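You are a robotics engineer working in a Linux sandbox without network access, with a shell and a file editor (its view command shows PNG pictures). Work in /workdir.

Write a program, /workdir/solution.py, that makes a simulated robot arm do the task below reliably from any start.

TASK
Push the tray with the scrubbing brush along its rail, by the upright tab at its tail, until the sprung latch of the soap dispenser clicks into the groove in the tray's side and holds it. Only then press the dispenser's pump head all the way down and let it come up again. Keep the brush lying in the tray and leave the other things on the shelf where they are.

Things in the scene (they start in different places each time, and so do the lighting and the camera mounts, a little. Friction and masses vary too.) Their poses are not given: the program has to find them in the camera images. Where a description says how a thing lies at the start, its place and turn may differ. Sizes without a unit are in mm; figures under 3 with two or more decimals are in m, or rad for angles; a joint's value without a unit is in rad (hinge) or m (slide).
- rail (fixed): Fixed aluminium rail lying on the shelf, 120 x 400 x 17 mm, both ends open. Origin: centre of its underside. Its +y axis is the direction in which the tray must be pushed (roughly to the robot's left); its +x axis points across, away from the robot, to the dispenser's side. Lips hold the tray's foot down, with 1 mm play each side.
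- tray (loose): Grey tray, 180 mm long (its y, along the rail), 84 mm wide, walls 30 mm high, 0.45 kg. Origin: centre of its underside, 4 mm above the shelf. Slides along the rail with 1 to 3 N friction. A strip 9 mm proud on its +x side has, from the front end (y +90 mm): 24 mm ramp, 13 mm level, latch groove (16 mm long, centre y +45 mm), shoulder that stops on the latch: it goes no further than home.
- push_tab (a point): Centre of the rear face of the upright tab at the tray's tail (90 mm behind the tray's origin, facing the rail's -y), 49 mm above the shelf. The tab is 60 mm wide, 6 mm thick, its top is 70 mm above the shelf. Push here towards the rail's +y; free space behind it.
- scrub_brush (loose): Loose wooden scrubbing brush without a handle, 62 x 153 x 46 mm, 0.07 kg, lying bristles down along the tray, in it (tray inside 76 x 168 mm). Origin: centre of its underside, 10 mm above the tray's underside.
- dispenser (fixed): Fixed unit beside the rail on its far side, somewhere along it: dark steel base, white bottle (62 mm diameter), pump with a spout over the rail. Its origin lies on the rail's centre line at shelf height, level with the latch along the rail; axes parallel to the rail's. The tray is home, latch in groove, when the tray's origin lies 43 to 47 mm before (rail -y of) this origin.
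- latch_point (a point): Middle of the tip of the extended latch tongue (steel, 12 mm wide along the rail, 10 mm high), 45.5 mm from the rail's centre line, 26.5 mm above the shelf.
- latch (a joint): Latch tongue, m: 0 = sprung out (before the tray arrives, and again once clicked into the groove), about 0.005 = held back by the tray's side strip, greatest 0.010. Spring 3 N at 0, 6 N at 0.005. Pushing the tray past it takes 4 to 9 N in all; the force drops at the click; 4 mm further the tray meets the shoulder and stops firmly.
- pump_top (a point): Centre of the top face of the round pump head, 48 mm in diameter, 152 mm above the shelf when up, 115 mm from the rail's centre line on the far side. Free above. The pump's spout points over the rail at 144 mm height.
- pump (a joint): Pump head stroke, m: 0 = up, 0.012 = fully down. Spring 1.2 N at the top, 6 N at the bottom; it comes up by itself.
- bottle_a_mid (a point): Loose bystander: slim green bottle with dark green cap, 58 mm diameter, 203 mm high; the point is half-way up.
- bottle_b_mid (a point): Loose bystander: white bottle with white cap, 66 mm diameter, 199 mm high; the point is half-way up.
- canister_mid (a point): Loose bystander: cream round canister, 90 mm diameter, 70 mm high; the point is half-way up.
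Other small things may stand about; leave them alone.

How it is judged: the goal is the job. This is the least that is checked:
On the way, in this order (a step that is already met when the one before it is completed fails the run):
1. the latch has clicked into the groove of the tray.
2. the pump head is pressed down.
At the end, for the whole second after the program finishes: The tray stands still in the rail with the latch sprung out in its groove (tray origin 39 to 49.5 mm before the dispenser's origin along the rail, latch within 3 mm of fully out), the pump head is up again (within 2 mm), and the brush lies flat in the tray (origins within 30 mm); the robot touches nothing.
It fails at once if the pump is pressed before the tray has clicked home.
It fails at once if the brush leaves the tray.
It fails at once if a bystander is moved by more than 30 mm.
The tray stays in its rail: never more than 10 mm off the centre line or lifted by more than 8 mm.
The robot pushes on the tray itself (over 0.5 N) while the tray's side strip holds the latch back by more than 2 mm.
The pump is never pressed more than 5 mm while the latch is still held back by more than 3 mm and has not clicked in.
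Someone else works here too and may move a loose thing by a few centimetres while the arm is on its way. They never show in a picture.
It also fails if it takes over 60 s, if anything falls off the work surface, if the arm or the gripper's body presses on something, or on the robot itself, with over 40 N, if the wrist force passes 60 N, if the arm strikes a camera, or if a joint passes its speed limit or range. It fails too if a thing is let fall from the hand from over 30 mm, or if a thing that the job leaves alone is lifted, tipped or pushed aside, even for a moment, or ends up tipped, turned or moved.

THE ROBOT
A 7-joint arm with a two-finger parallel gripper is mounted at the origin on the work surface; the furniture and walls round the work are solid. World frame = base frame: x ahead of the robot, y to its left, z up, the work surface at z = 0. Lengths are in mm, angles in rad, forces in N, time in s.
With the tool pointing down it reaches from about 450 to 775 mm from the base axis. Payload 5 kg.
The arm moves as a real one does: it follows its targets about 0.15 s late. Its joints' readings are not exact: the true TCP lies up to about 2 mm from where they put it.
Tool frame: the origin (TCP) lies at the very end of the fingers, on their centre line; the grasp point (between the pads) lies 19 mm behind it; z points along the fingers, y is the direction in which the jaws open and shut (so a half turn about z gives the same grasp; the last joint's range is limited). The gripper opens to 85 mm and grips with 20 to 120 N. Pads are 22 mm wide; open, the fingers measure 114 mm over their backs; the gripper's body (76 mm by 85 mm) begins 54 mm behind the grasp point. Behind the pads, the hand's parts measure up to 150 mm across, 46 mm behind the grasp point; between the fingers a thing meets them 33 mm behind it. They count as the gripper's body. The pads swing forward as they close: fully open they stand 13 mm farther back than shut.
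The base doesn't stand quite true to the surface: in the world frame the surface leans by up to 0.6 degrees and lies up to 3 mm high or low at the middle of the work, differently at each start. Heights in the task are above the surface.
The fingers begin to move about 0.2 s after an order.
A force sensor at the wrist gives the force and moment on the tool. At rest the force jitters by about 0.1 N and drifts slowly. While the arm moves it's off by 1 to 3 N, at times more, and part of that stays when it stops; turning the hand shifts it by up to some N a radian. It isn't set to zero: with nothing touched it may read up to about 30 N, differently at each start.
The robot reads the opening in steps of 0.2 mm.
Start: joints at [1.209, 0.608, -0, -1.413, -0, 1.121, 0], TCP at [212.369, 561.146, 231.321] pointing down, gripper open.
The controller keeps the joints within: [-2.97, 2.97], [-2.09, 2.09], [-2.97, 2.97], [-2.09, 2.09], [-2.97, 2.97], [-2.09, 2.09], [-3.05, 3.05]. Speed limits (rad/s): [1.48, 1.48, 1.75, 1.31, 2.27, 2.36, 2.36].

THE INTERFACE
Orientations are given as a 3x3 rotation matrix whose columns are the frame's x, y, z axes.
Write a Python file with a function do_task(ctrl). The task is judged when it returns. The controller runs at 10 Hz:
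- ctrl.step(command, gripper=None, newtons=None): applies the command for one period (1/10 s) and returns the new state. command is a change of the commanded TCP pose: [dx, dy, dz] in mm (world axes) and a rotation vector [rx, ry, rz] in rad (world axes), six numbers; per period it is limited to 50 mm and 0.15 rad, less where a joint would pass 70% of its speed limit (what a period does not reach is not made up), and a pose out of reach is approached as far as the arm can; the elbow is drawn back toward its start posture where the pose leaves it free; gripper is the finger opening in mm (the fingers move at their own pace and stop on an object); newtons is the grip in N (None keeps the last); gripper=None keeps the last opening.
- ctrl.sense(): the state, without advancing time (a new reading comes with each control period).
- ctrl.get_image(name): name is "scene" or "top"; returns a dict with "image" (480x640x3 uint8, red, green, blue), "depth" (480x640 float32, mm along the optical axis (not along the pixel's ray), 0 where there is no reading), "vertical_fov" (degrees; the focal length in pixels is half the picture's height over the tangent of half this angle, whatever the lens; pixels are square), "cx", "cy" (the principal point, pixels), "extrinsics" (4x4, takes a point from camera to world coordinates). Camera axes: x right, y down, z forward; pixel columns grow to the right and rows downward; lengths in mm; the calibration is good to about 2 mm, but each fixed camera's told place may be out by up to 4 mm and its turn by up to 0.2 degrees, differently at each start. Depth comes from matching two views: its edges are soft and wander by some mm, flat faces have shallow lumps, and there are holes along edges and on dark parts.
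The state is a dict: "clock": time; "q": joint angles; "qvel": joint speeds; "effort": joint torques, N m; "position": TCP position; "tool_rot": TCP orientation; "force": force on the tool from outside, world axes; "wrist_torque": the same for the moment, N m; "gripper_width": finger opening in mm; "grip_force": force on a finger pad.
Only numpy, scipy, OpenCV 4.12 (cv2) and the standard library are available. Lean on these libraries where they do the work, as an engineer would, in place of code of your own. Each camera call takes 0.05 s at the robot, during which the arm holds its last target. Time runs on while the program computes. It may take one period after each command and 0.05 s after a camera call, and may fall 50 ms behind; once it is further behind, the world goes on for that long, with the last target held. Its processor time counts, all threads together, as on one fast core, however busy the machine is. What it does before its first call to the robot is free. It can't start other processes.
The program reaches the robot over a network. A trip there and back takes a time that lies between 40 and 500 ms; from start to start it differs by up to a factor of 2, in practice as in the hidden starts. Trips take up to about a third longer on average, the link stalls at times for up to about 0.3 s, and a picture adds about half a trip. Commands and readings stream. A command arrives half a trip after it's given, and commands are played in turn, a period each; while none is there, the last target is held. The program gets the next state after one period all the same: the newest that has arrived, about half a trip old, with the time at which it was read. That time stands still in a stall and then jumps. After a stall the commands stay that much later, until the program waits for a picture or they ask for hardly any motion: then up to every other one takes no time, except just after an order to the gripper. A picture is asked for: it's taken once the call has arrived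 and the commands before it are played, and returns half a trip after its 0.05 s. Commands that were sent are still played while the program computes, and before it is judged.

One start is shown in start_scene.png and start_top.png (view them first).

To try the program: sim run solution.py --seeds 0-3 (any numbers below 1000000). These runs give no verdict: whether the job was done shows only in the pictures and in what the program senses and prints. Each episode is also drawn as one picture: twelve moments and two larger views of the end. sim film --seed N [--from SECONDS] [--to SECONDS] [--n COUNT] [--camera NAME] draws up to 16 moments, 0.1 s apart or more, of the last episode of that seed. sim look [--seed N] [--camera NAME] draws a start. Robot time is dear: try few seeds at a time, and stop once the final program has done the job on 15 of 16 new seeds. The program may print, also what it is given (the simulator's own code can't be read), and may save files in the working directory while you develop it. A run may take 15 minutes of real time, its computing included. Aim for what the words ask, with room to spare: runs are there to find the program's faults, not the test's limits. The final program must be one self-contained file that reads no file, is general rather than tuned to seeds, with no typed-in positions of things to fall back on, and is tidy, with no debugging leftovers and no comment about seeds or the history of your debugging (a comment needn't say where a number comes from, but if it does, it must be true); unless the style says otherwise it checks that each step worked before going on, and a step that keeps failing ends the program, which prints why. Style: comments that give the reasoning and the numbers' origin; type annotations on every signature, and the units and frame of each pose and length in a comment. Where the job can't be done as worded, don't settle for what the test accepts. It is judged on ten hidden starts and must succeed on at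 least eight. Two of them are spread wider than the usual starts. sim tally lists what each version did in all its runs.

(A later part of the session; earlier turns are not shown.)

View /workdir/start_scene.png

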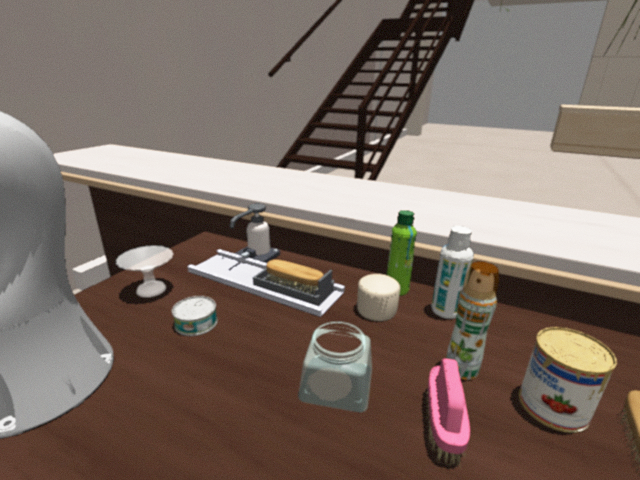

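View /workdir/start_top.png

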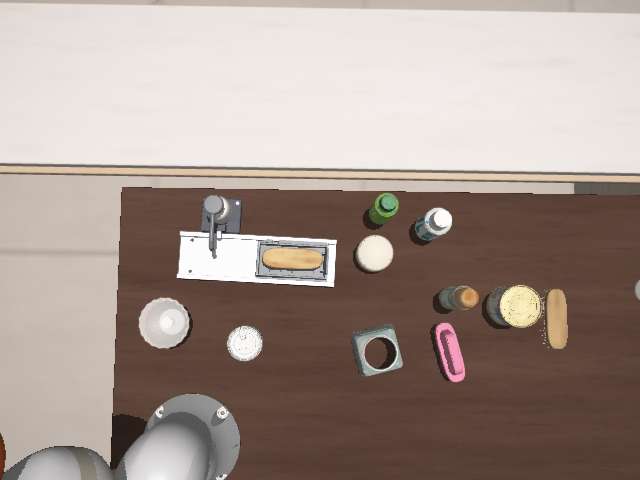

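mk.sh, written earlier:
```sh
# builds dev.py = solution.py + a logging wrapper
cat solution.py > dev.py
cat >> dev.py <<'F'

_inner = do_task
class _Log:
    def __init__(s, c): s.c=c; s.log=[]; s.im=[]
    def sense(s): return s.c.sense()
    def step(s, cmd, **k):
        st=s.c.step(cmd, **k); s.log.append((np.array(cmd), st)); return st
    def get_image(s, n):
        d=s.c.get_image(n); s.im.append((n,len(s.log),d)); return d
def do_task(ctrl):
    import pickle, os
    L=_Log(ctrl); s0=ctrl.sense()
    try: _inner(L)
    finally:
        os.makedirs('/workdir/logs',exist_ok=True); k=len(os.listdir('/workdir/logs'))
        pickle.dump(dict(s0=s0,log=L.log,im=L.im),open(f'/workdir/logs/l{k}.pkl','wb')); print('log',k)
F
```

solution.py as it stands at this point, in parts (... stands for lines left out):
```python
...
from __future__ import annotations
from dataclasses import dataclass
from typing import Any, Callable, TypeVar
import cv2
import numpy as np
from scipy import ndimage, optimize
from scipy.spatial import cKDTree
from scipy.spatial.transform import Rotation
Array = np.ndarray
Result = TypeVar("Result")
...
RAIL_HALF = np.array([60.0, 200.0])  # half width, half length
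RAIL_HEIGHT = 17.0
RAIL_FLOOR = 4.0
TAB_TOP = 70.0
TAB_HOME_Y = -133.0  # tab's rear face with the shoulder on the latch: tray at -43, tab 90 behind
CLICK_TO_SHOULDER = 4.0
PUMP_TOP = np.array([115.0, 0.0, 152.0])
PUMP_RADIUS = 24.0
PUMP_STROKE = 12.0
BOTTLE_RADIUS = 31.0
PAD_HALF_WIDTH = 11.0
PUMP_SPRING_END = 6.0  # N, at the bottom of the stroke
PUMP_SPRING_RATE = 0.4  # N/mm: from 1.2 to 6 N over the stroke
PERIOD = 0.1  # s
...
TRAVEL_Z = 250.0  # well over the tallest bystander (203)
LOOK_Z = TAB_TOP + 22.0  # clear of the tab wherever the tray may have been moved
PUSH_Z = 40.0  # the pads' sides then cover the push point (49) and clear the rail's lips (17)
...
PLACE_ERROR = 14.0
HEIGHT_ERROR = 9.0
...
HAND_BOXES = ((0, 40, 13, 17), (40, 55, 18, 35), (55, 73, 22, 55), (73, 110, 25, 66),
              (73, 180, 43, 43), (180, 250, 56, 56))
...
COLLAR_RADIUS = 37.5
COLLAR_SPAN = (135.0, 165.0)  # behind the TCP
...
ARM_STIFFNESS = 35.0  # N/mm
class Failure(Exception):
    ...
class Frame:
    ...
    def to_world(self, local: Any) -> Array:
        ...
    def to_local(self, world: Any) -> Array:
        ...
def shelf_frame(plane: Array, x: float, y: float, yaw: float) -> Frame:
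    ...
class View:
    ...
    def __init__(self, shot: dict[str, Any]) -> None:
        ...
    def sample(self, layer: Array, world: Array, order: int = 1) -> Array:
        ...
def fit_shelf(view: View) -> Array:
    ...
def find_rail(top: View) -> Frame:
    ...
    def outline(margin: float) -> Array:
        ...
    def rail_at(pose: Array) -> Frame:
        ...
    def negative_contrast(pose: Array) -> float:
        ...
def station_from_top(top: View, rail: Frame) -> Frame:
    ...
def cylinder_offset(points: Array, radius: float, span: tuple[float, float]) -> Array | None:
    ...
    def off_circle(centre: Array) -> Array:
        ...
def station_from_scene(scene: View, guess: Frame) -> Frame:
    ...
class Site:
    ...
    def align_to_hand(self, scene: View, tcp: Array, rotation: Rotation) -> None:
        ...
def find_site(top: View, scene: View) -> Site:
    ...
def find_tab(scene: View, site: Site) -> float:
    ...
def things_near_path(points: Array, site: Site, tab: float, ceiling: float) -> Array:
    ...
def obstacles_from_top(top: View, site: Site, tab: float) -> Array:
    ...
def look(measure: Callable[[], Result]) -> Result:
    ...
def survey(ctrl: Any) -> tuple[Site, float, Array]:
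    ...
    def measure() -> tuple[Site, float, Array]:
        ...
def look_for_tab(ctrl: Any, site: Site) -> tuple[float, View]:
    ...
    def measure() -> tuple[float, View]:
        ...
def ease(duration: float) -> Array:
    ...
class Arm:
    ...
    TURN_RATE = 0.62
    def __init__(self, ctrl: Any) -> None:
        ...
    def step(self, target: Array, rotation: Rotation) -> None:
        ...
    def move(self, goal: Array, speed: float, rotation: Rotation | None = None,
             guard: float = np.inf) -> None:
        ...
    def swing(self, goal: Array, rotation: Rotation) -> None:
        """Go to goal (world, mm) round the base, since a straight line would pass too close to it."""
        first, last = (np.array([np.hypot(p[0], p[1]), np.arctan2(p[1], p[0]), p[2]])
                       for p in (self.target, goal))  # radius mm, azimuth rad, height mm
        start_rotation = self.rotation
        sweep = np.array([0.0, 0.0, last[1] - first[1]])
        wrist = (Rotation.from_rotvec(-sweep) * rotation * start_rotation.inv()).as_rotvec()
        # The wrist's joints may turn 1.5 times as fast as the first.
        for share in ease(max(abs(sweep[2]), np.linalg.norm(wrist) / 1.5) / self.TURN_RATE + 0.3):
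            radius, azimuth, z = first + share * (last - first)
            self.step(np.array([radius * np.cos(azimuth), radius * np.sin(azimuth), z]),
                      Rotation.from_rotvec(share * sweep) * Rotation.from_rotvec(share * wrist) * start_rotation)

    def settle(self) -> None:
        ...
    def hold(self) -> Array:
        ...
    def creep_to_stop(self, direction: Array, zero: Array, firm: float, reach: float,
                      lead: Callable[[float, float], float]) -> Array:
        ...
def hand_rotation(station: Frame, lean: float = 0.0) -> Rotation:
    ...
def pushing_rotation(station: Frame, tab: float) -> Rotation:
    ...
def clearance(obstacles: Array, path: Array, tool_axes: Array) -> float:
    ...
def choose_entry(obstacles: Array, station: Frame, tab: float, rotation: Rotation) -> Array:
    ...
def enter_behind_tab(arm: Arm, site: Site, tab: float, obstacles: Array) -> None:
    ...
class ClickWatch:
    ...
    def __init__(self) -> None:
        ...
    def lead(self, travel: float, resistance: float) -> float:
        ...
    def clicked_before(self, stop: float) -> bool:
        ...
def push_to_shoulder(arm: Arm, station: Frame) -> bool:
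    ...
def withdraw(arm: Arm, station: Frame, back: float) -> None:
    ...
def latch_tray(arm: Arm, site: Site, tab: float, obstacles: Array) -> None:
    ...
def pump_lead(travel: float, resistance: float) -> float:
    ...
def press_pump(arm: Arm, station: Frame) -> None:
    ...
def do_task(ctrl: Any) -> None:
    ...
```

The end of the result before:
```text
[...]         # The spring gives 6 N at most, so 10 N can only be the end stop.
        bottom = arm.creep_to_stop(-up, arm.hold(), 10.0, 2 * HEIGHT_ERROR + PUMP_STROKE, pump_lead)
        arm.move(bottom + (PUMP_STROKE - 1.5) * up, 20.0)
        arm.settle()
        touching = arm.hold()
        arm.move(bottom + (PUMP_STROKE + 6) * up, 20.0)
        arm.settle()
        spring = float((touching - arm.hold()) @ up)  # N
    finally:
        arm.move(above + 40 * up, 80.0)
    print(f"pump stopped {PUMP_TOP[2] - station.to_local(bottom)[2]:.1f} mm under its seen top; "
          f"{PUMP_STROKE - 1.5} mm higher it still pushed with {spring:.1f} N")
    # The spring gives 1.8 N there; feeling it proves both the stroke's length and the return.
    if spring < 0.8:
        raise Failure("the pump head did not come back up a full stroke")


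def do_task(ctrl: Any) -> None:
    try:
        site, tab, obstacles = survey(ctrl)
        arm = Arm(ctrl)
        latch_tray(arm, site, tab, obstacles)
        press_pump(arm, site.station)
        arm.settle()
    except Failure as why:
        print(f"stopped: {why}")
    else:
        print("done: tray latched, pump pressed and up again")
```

```bash
cd /workdir; python3 - <<'E'
s=open('solution.py').read()
a='''            self.step(np.array([radius * np.cos(azimuth), radius * np.sin(azimuth), z]),
                      Rotation.from_rotvec(share * sweep) * Rotation.from_rotvec(share * wrist) * start_rotation)
'''
assert a in s
s=s.replace(a,'''            turn = Rotation.from_rotvec(share * sweep) * Rotation.from_rotvec(share * wrist)
            self.step(np.array([radius * np.cos(azimuth), radius * np.sin(azimuth), z]), turn * start_rotation)
''')
open('solution.py','w').write(s)
E
sim run solution.py --seeds 200-207 | grep -v drawn
```

```text
seed 200: ran (35.82 s, 0.9 s of it while the program computed)
  peaks (forces smoothed over 0.04 s; joint_speed as a share of its limit): {'wrist_N': 20.08, 'joint_speed': 0.49}
  printed:
    tray stopped +0.3 mm from where expected; click felt
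    tab seen -1.3 mm from the shoulder position
    pump stopped 10.8 mm under its seen top; 10.5 mm higher it still pushed with 1.5 N
    done: tray latched, pump pressed and up again
seed 201: ran (30.39 s, 0.36 s of it while the program computed)
  peaks (forces smoothed over 0.04 s; joint_speed as a share of its limit): {'wrist_N': 19.55, 'joint_speed': 0.51}
  printed:
    tray stopped -0.1 mm from where expected; click felt
    tab seen -0.5 mm from the shoulder position
    pump stopped 15.8 mm under its seen top; 10.5 mm higher it still pushed with 1.7 N
    done: tray latched, pump pressed and up again
seed 202: ran (28.75 s, 0.39 s of it while the program computed)
  peaks (forces smoothed over 0.04 s; joint_speed as a share of its limit): {'wrist_N': 17.01, 'joint_speed': 0.49}
  printed:
    tray stopped -2.0 mm from where expected; click felt
    tab seen -3.6 mm from the shoulder position
    pump stopped 10.4 mm under its seen top; 10.5 mm higher it still pushed with 1.5 N
    done: tray latched, pump pressed and up again
seed 203: ran (30.65 s, 0.4 s of it while the program computed)
  peaks (forces smoothed over 0.04 s; joint_speed as a share of its limit): {'wrist_N': 20.3, 'joint_speed': 0.51}
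  printed:
    tray stopped -0.7 mm from where expected; click felt
    tab seen +0.1 mm from the shoulder position
    pump stopped 14.7 mm under its seen top; 10.5 mm higher it still pushed with 1.7 N
    done: tray latched, pump pressed and up again
seed 204: ran (29.7 s, 0.3 s of it while the program computed)
  peaks (forces smoothed over 0.04 s; joint_speed as a share of its limit): {'wrist_N': 18.07, 'joint_speed': 0.52}
  printed:
    tray stopped -0.5 mm from where expected; click felt
    tab seen -0.5 mm from the shoulder position
    pump stopped 8.9 mm under its seen top; 10.5 mm higher it still pushed with 1.8 N
    done: tray latched, pump pressed and up again
seed 205: ran (32.8 s, 0.33 s of it while the program computed)
  peaks (forces smoothed over 0.04 s; joint_speed as a share of its limit): {'wrist_N': 19.24, 'joint_speed': 0.48}
  printed:
    tray stopped +3.1 mm from where expected; click felt
    tab seen +0.8 mm from the shoulder position
    pump stopped 13.9 mm under its seen top; 10.5 mm higher it still pushed with 1.8 N
    done: tray latched, pump pressed and up again
seed 206: ran (30.66 s, 0.17 s of it while the program computed)
  peaks (forces smoothed over 0.04 s; joint_speed as a share of its limit): {'wrist_N': 20.63, 'joint_speed': 0.48}
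  printed:
    tray stopped +1.8 mm from where expected; click felt
    tab seen +1.1 mm from the shoulder position
    pump stopped 10.5 mm under its seen top; 10.5 mm higher it still pushed with 1.7 N
    done: tray latched, pump pressed and up again
seed 207: ran (32.47 s, 0.17 s of it while the program computed)
  peaks (forces smoothed over 0.04 s; joint_speed as a share of its limit): {'wrist_N': 20.2, 'joint_speed': 0.5}
  printed:
    tray stopped +2.1 mm from where expected; click felt
    tab seen +0.8 mm from the shoulder position
    pump stopped 12.4 mm under its seen top; 10.5 mm higher it still pushed with 1.6 N
    done: tray latched, pump pressed and up again
8 run
```

```bash
cd /workdir; sim run solution.py --seeds 208-215 | grep -v drawn; python3 - <<'E'
import cv2,numpy as np,glob
for name,seeds in(('o.png',range(200,208)),('o2.png',range(208,216))):
    t=[]
    for s in seeds:
        i=cv2.imread(glob.glob(f'/workdir/pics/film_*_{s}.png')[0])
        a,b=i[70:225,0:300],i[520:675,900:1200]
        d=np.clip(cv2.absdiff(a,b).astype(int)*3,0,255).astype(np.uint8)
        t.append(np.hstack([cv2.resize(x,None,fx=1.6,fy=1.6) for x in(a,b,d)]+[cv2.resize(i[840:1000,700:1010],(480,248))]))
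    cv2.imwrite('/workdir/'+name,np.vstack(t))
E
```

View /workdir/o.png

View /workdir/o2.png

```text
seed 208: ran (35.78 s, 0.39 s of it while the program computed)
  peaks (forces smoothed over 0.04 s; joint_speed as a share of its limit): {'wrist_N': 20.08, 'joint_speed': 0.46}
  printed:
    tray stopped +2.0 mm from where expected; click felt
    tab seen +1.5 mm from the shoulder position
    pump stopped 13.9 mm under its seen top; 10.5 mm higher it still pushed with 1.6 N
    done: tray latched, pump pressed and up again
seed 209: ran (31.89 s, 0.57 s of it while the program computed)
  peaks (forces smoothed over 0.04 s; joint_speed as a share of its limit): {'wrist_N': 18.52, 'joint_speed': 0.5}
  printed:
    tray stopped +1.0 mm from where expected; click felt
    tab seen -0.9 mm from the shoulder position
    pump stopped 10.6 mm under its seen top; 10.5 mm higher it still pushed with 1.6 N
    done: tray latched, pump pressed and up again
seed 210: ran (31.05 s, 0.42 s of it while the program computed)
  peaks (forces smoothed over 0.04 s; joint_speed as a share of its limit): {'wrist_N': 20.35, 'joint_speed': 0.49}
  printed:
    tray stopped +3.0 mm from where expected; click felt
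    tab seen +0.3 mm from the shoulder position
    pump stopped 11.2 mm under its seen top; 10.5 mm higher it still pushed with 1.7 N
    done: tray latched, pump pressed and up again
seed 211: ran (33.78 s, 0.66 s of it while the program computed)
  peaks (forces smoothed over 0.04 s; joint_speed as a share of its limit): {'wrist_N': 19.76, 'joint_speed': 0.47}
  printed:
    tray stopped +0.7 mm from where expected; click felt
    tab seen +1.2 mm from the shoulder position
    pump stopped 8.7 mm under its seen top; 10.5 mm higher it still pushed with 1.7 N
    done: tray latched, pump pressed and up again
seed 212: ran (33.4 s, 0.5 s of it while the program computed)
  peaks (forces smoothed over 0.04 s; joint_speed as a share of its limit): {'wrist_N': 21.41, 'joint_speed': 0.56}
  printed:
    tray stopped +1.8 mm from where expected; click felt
    tab seen +2.1 mm from the shoulder position
    pump stopped 11.4 mm under its seen top; 10.5 mm higher it still pushed with 1.8 N
    done: tray latched, pump pressed and up again
seed 213: ran (31.62 s, 0.42 s of it while the program computed)
  peaks (forces smoothed over 0.04 s; joint_speed as a share of its limit): {'wrist_N': 20.48, 'joint_speed': 0.5}
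  printed:
    tray stopped -2.3 mm from where expected; click felt
    tab seen -3.0 mm from the shoulder position
    pump stopped 10.0 mm under its seen top; 10.5 mm higher it still pushed with 1.6 N
    done: tray latched, pump pressed and up again
seed 214: ran (32.76 s, 0.25 s of it while the program computed)
  peaks (forces smoothed over 0.04 s; joint_speed as a share of its limit): {'wrist_N': 21.69, 'joint_speed': 0.46}
  printed:
    tray stopped +1.0 mm from where expected; click felt
    tab seen +1.2 mm from the shoulder position
    pump stopped 11.1 mm under its seen top; 10.5 mm higher it still pushed with 1.5 N
    done: tray latched, pump pressed and up again
seed 215: ran (29.67 s, 0.32 s of it while the program computed)
  peaks (forces smoothed over 0.04 s; joint_speed as a share of its limit): {'wrist_N': 17.57, 'joint_speed': 0.5}
  printed:
    tray stopped -1.2 mm from where expected; click felt
    tab seen -0.8 mm from the shoulder position
    pump stopped 11.4 mm under its seen top; 10.5 mm higher it still pushed with 1.7 N
    done: tray latched, pump pressed and up again
8 run
```

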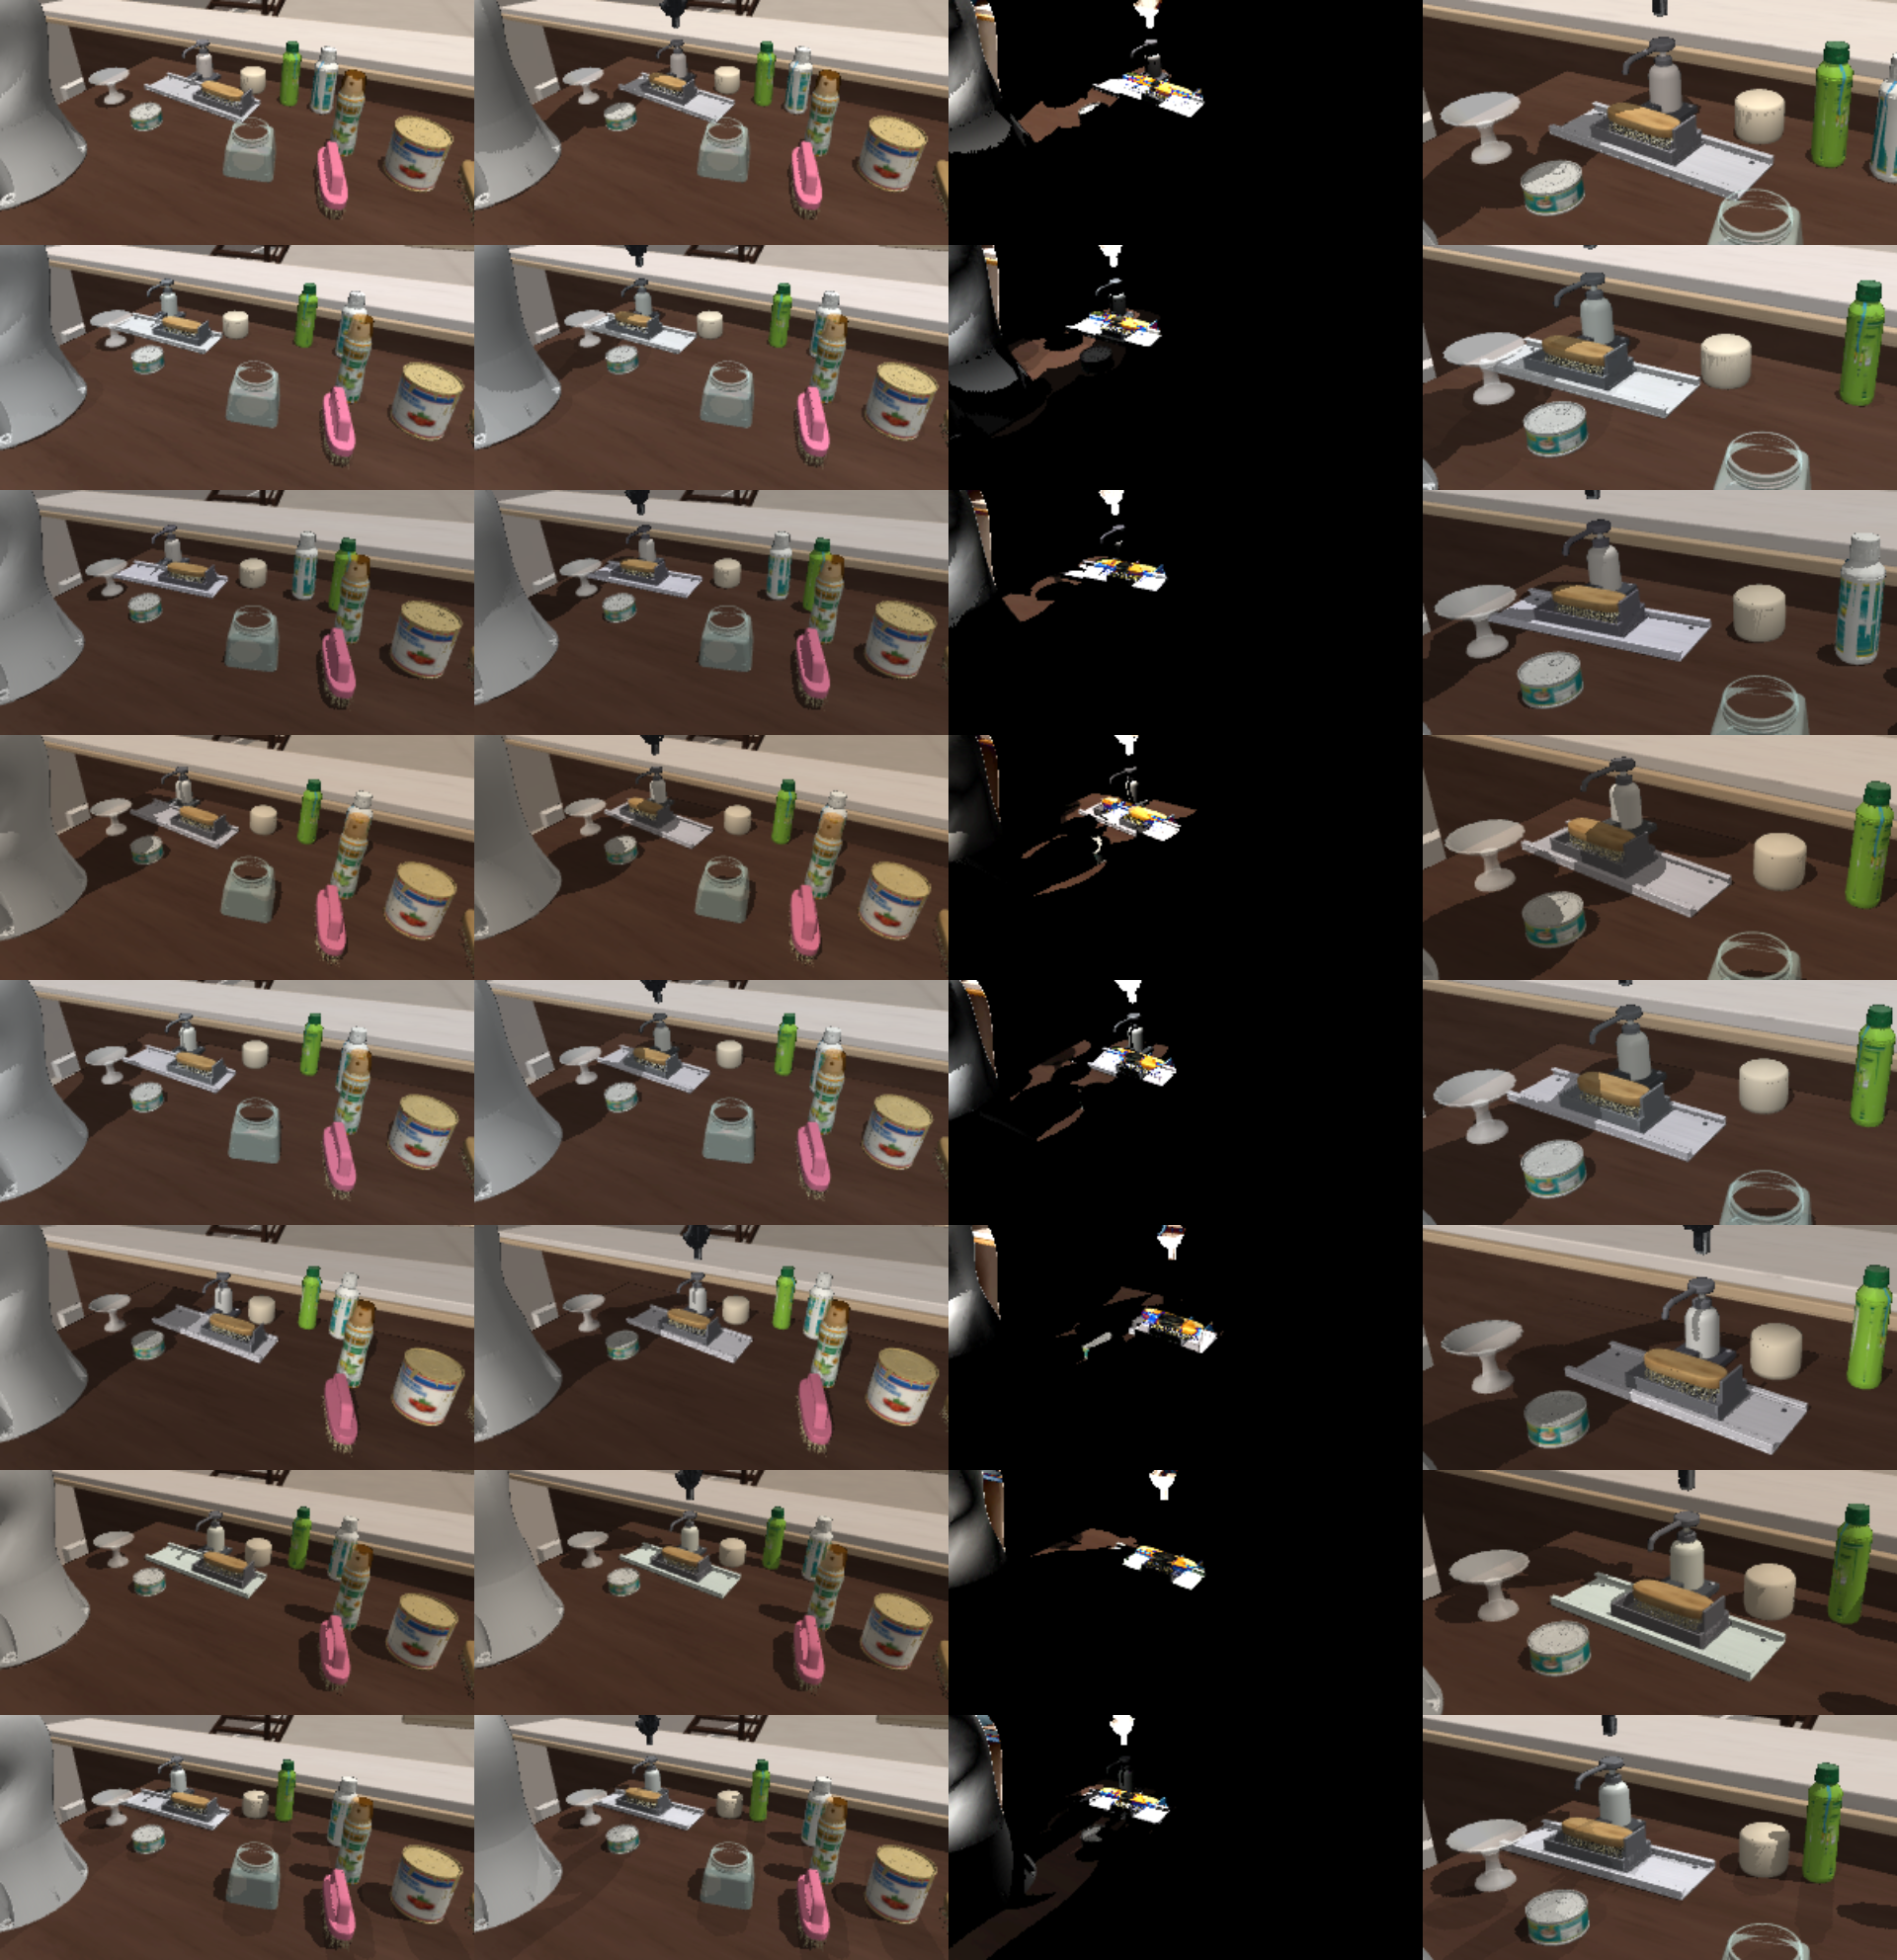

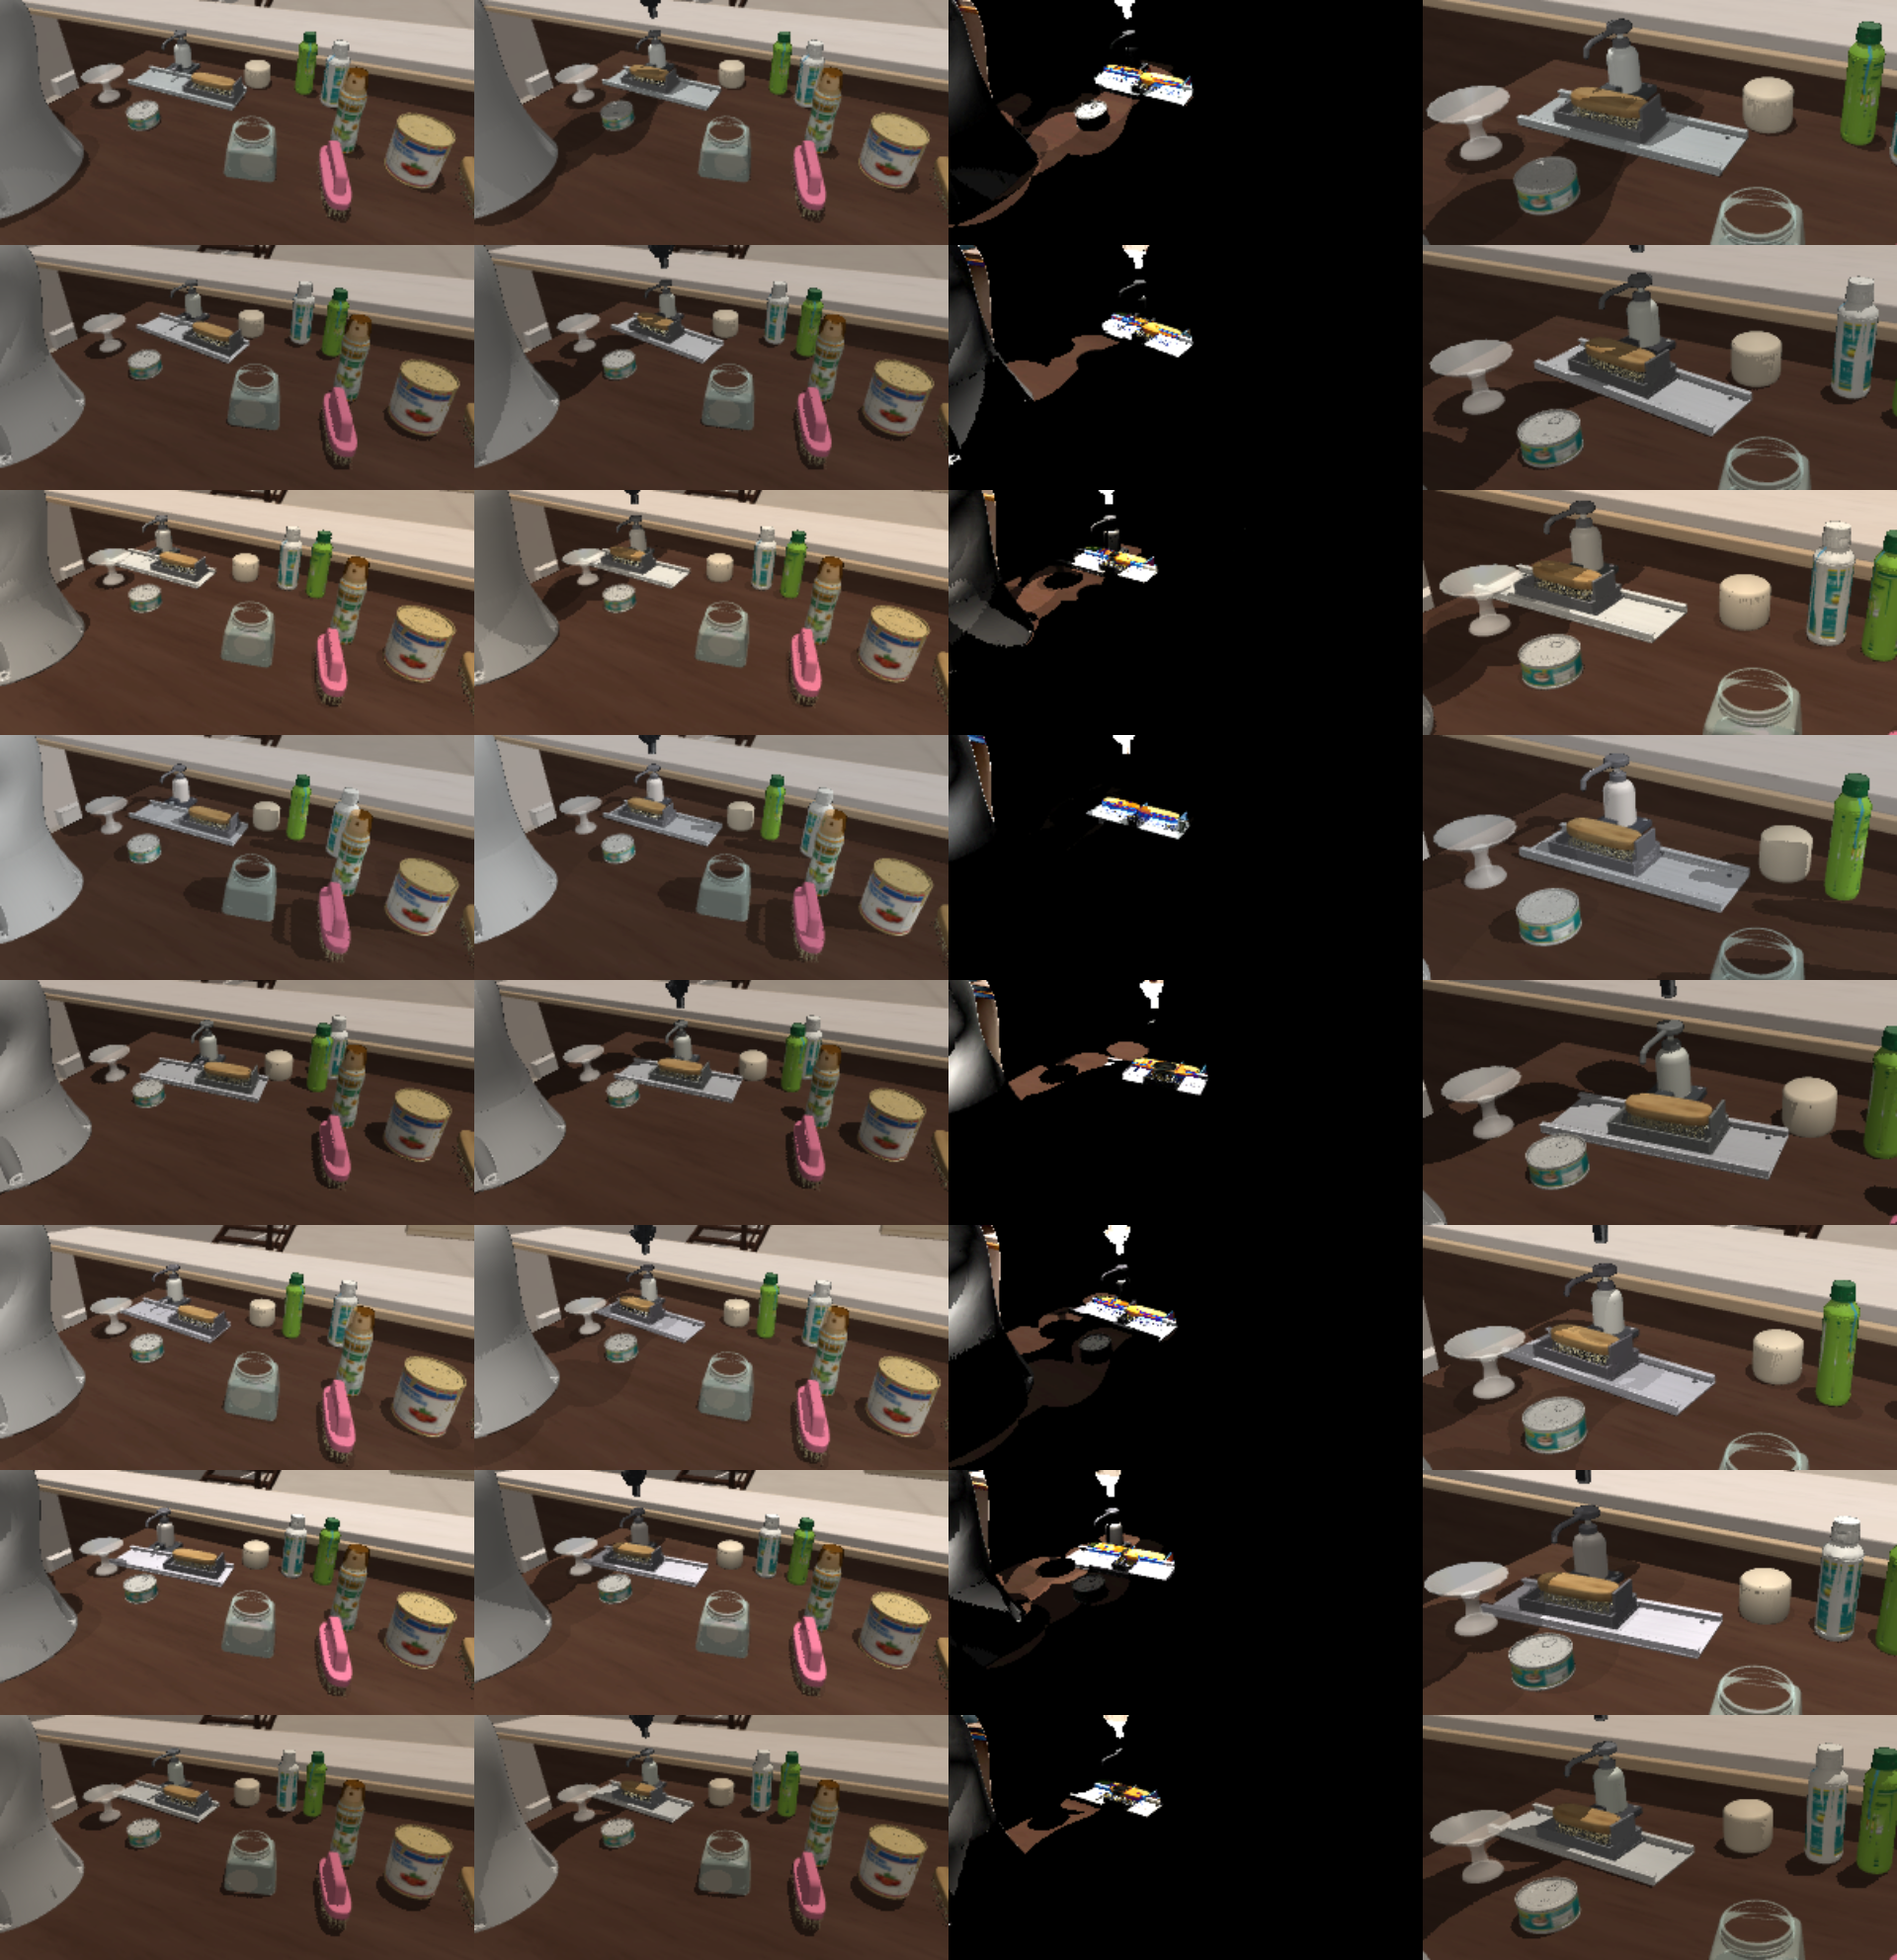

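```bash
cd /workdir; rm -rf data logs __pycache__ cap.py dev.py inj.py per.py an.py off.py he.py mk.sh v.py v[2-7].py o.png o2.png; ls; sim tally; grep -niE "seed|debug|open\(|pickle" solution.py; wc -l solution.py
```

```text
pics
solution.py
start_scene.png
start_top.png
version 1, cap.py: 4 runs, on seeds 0-3; peak wrist force 0 N, highest fall 0 mm, largest shift of a thing to be left alone 0 mm
version 2, dev.py: 2 runs, on seeds 0-1; peak wrist force 31 N, highest fall 0 mm, largest shift of a thing to be left alone 0 mm
version 3, dev.py: 4 runs, on seeds 1-4; peak wrist force 21 N, highest fall 0 mm, largest shift of a thing to be left alone 0 mm
version 4, inj.py: 2 runs, on seeds 5-6; peak wrist force 19 N, highest fall 0 mm, largest shift of a thing to be left alone 0 mm
version 5, solution.py: 8 runs, on seeds 100-107; peak wrist force 20 N, highest fall 0 mm, largest shift of a thing to be left alone 0 mm
version 6, solution.py as it stands: 16 runs, on seeds 200-215; peak wrist force 22 N, highest fall 0 mm, largest shift of a thing to be left alone 0 mm
611 solution.py
```

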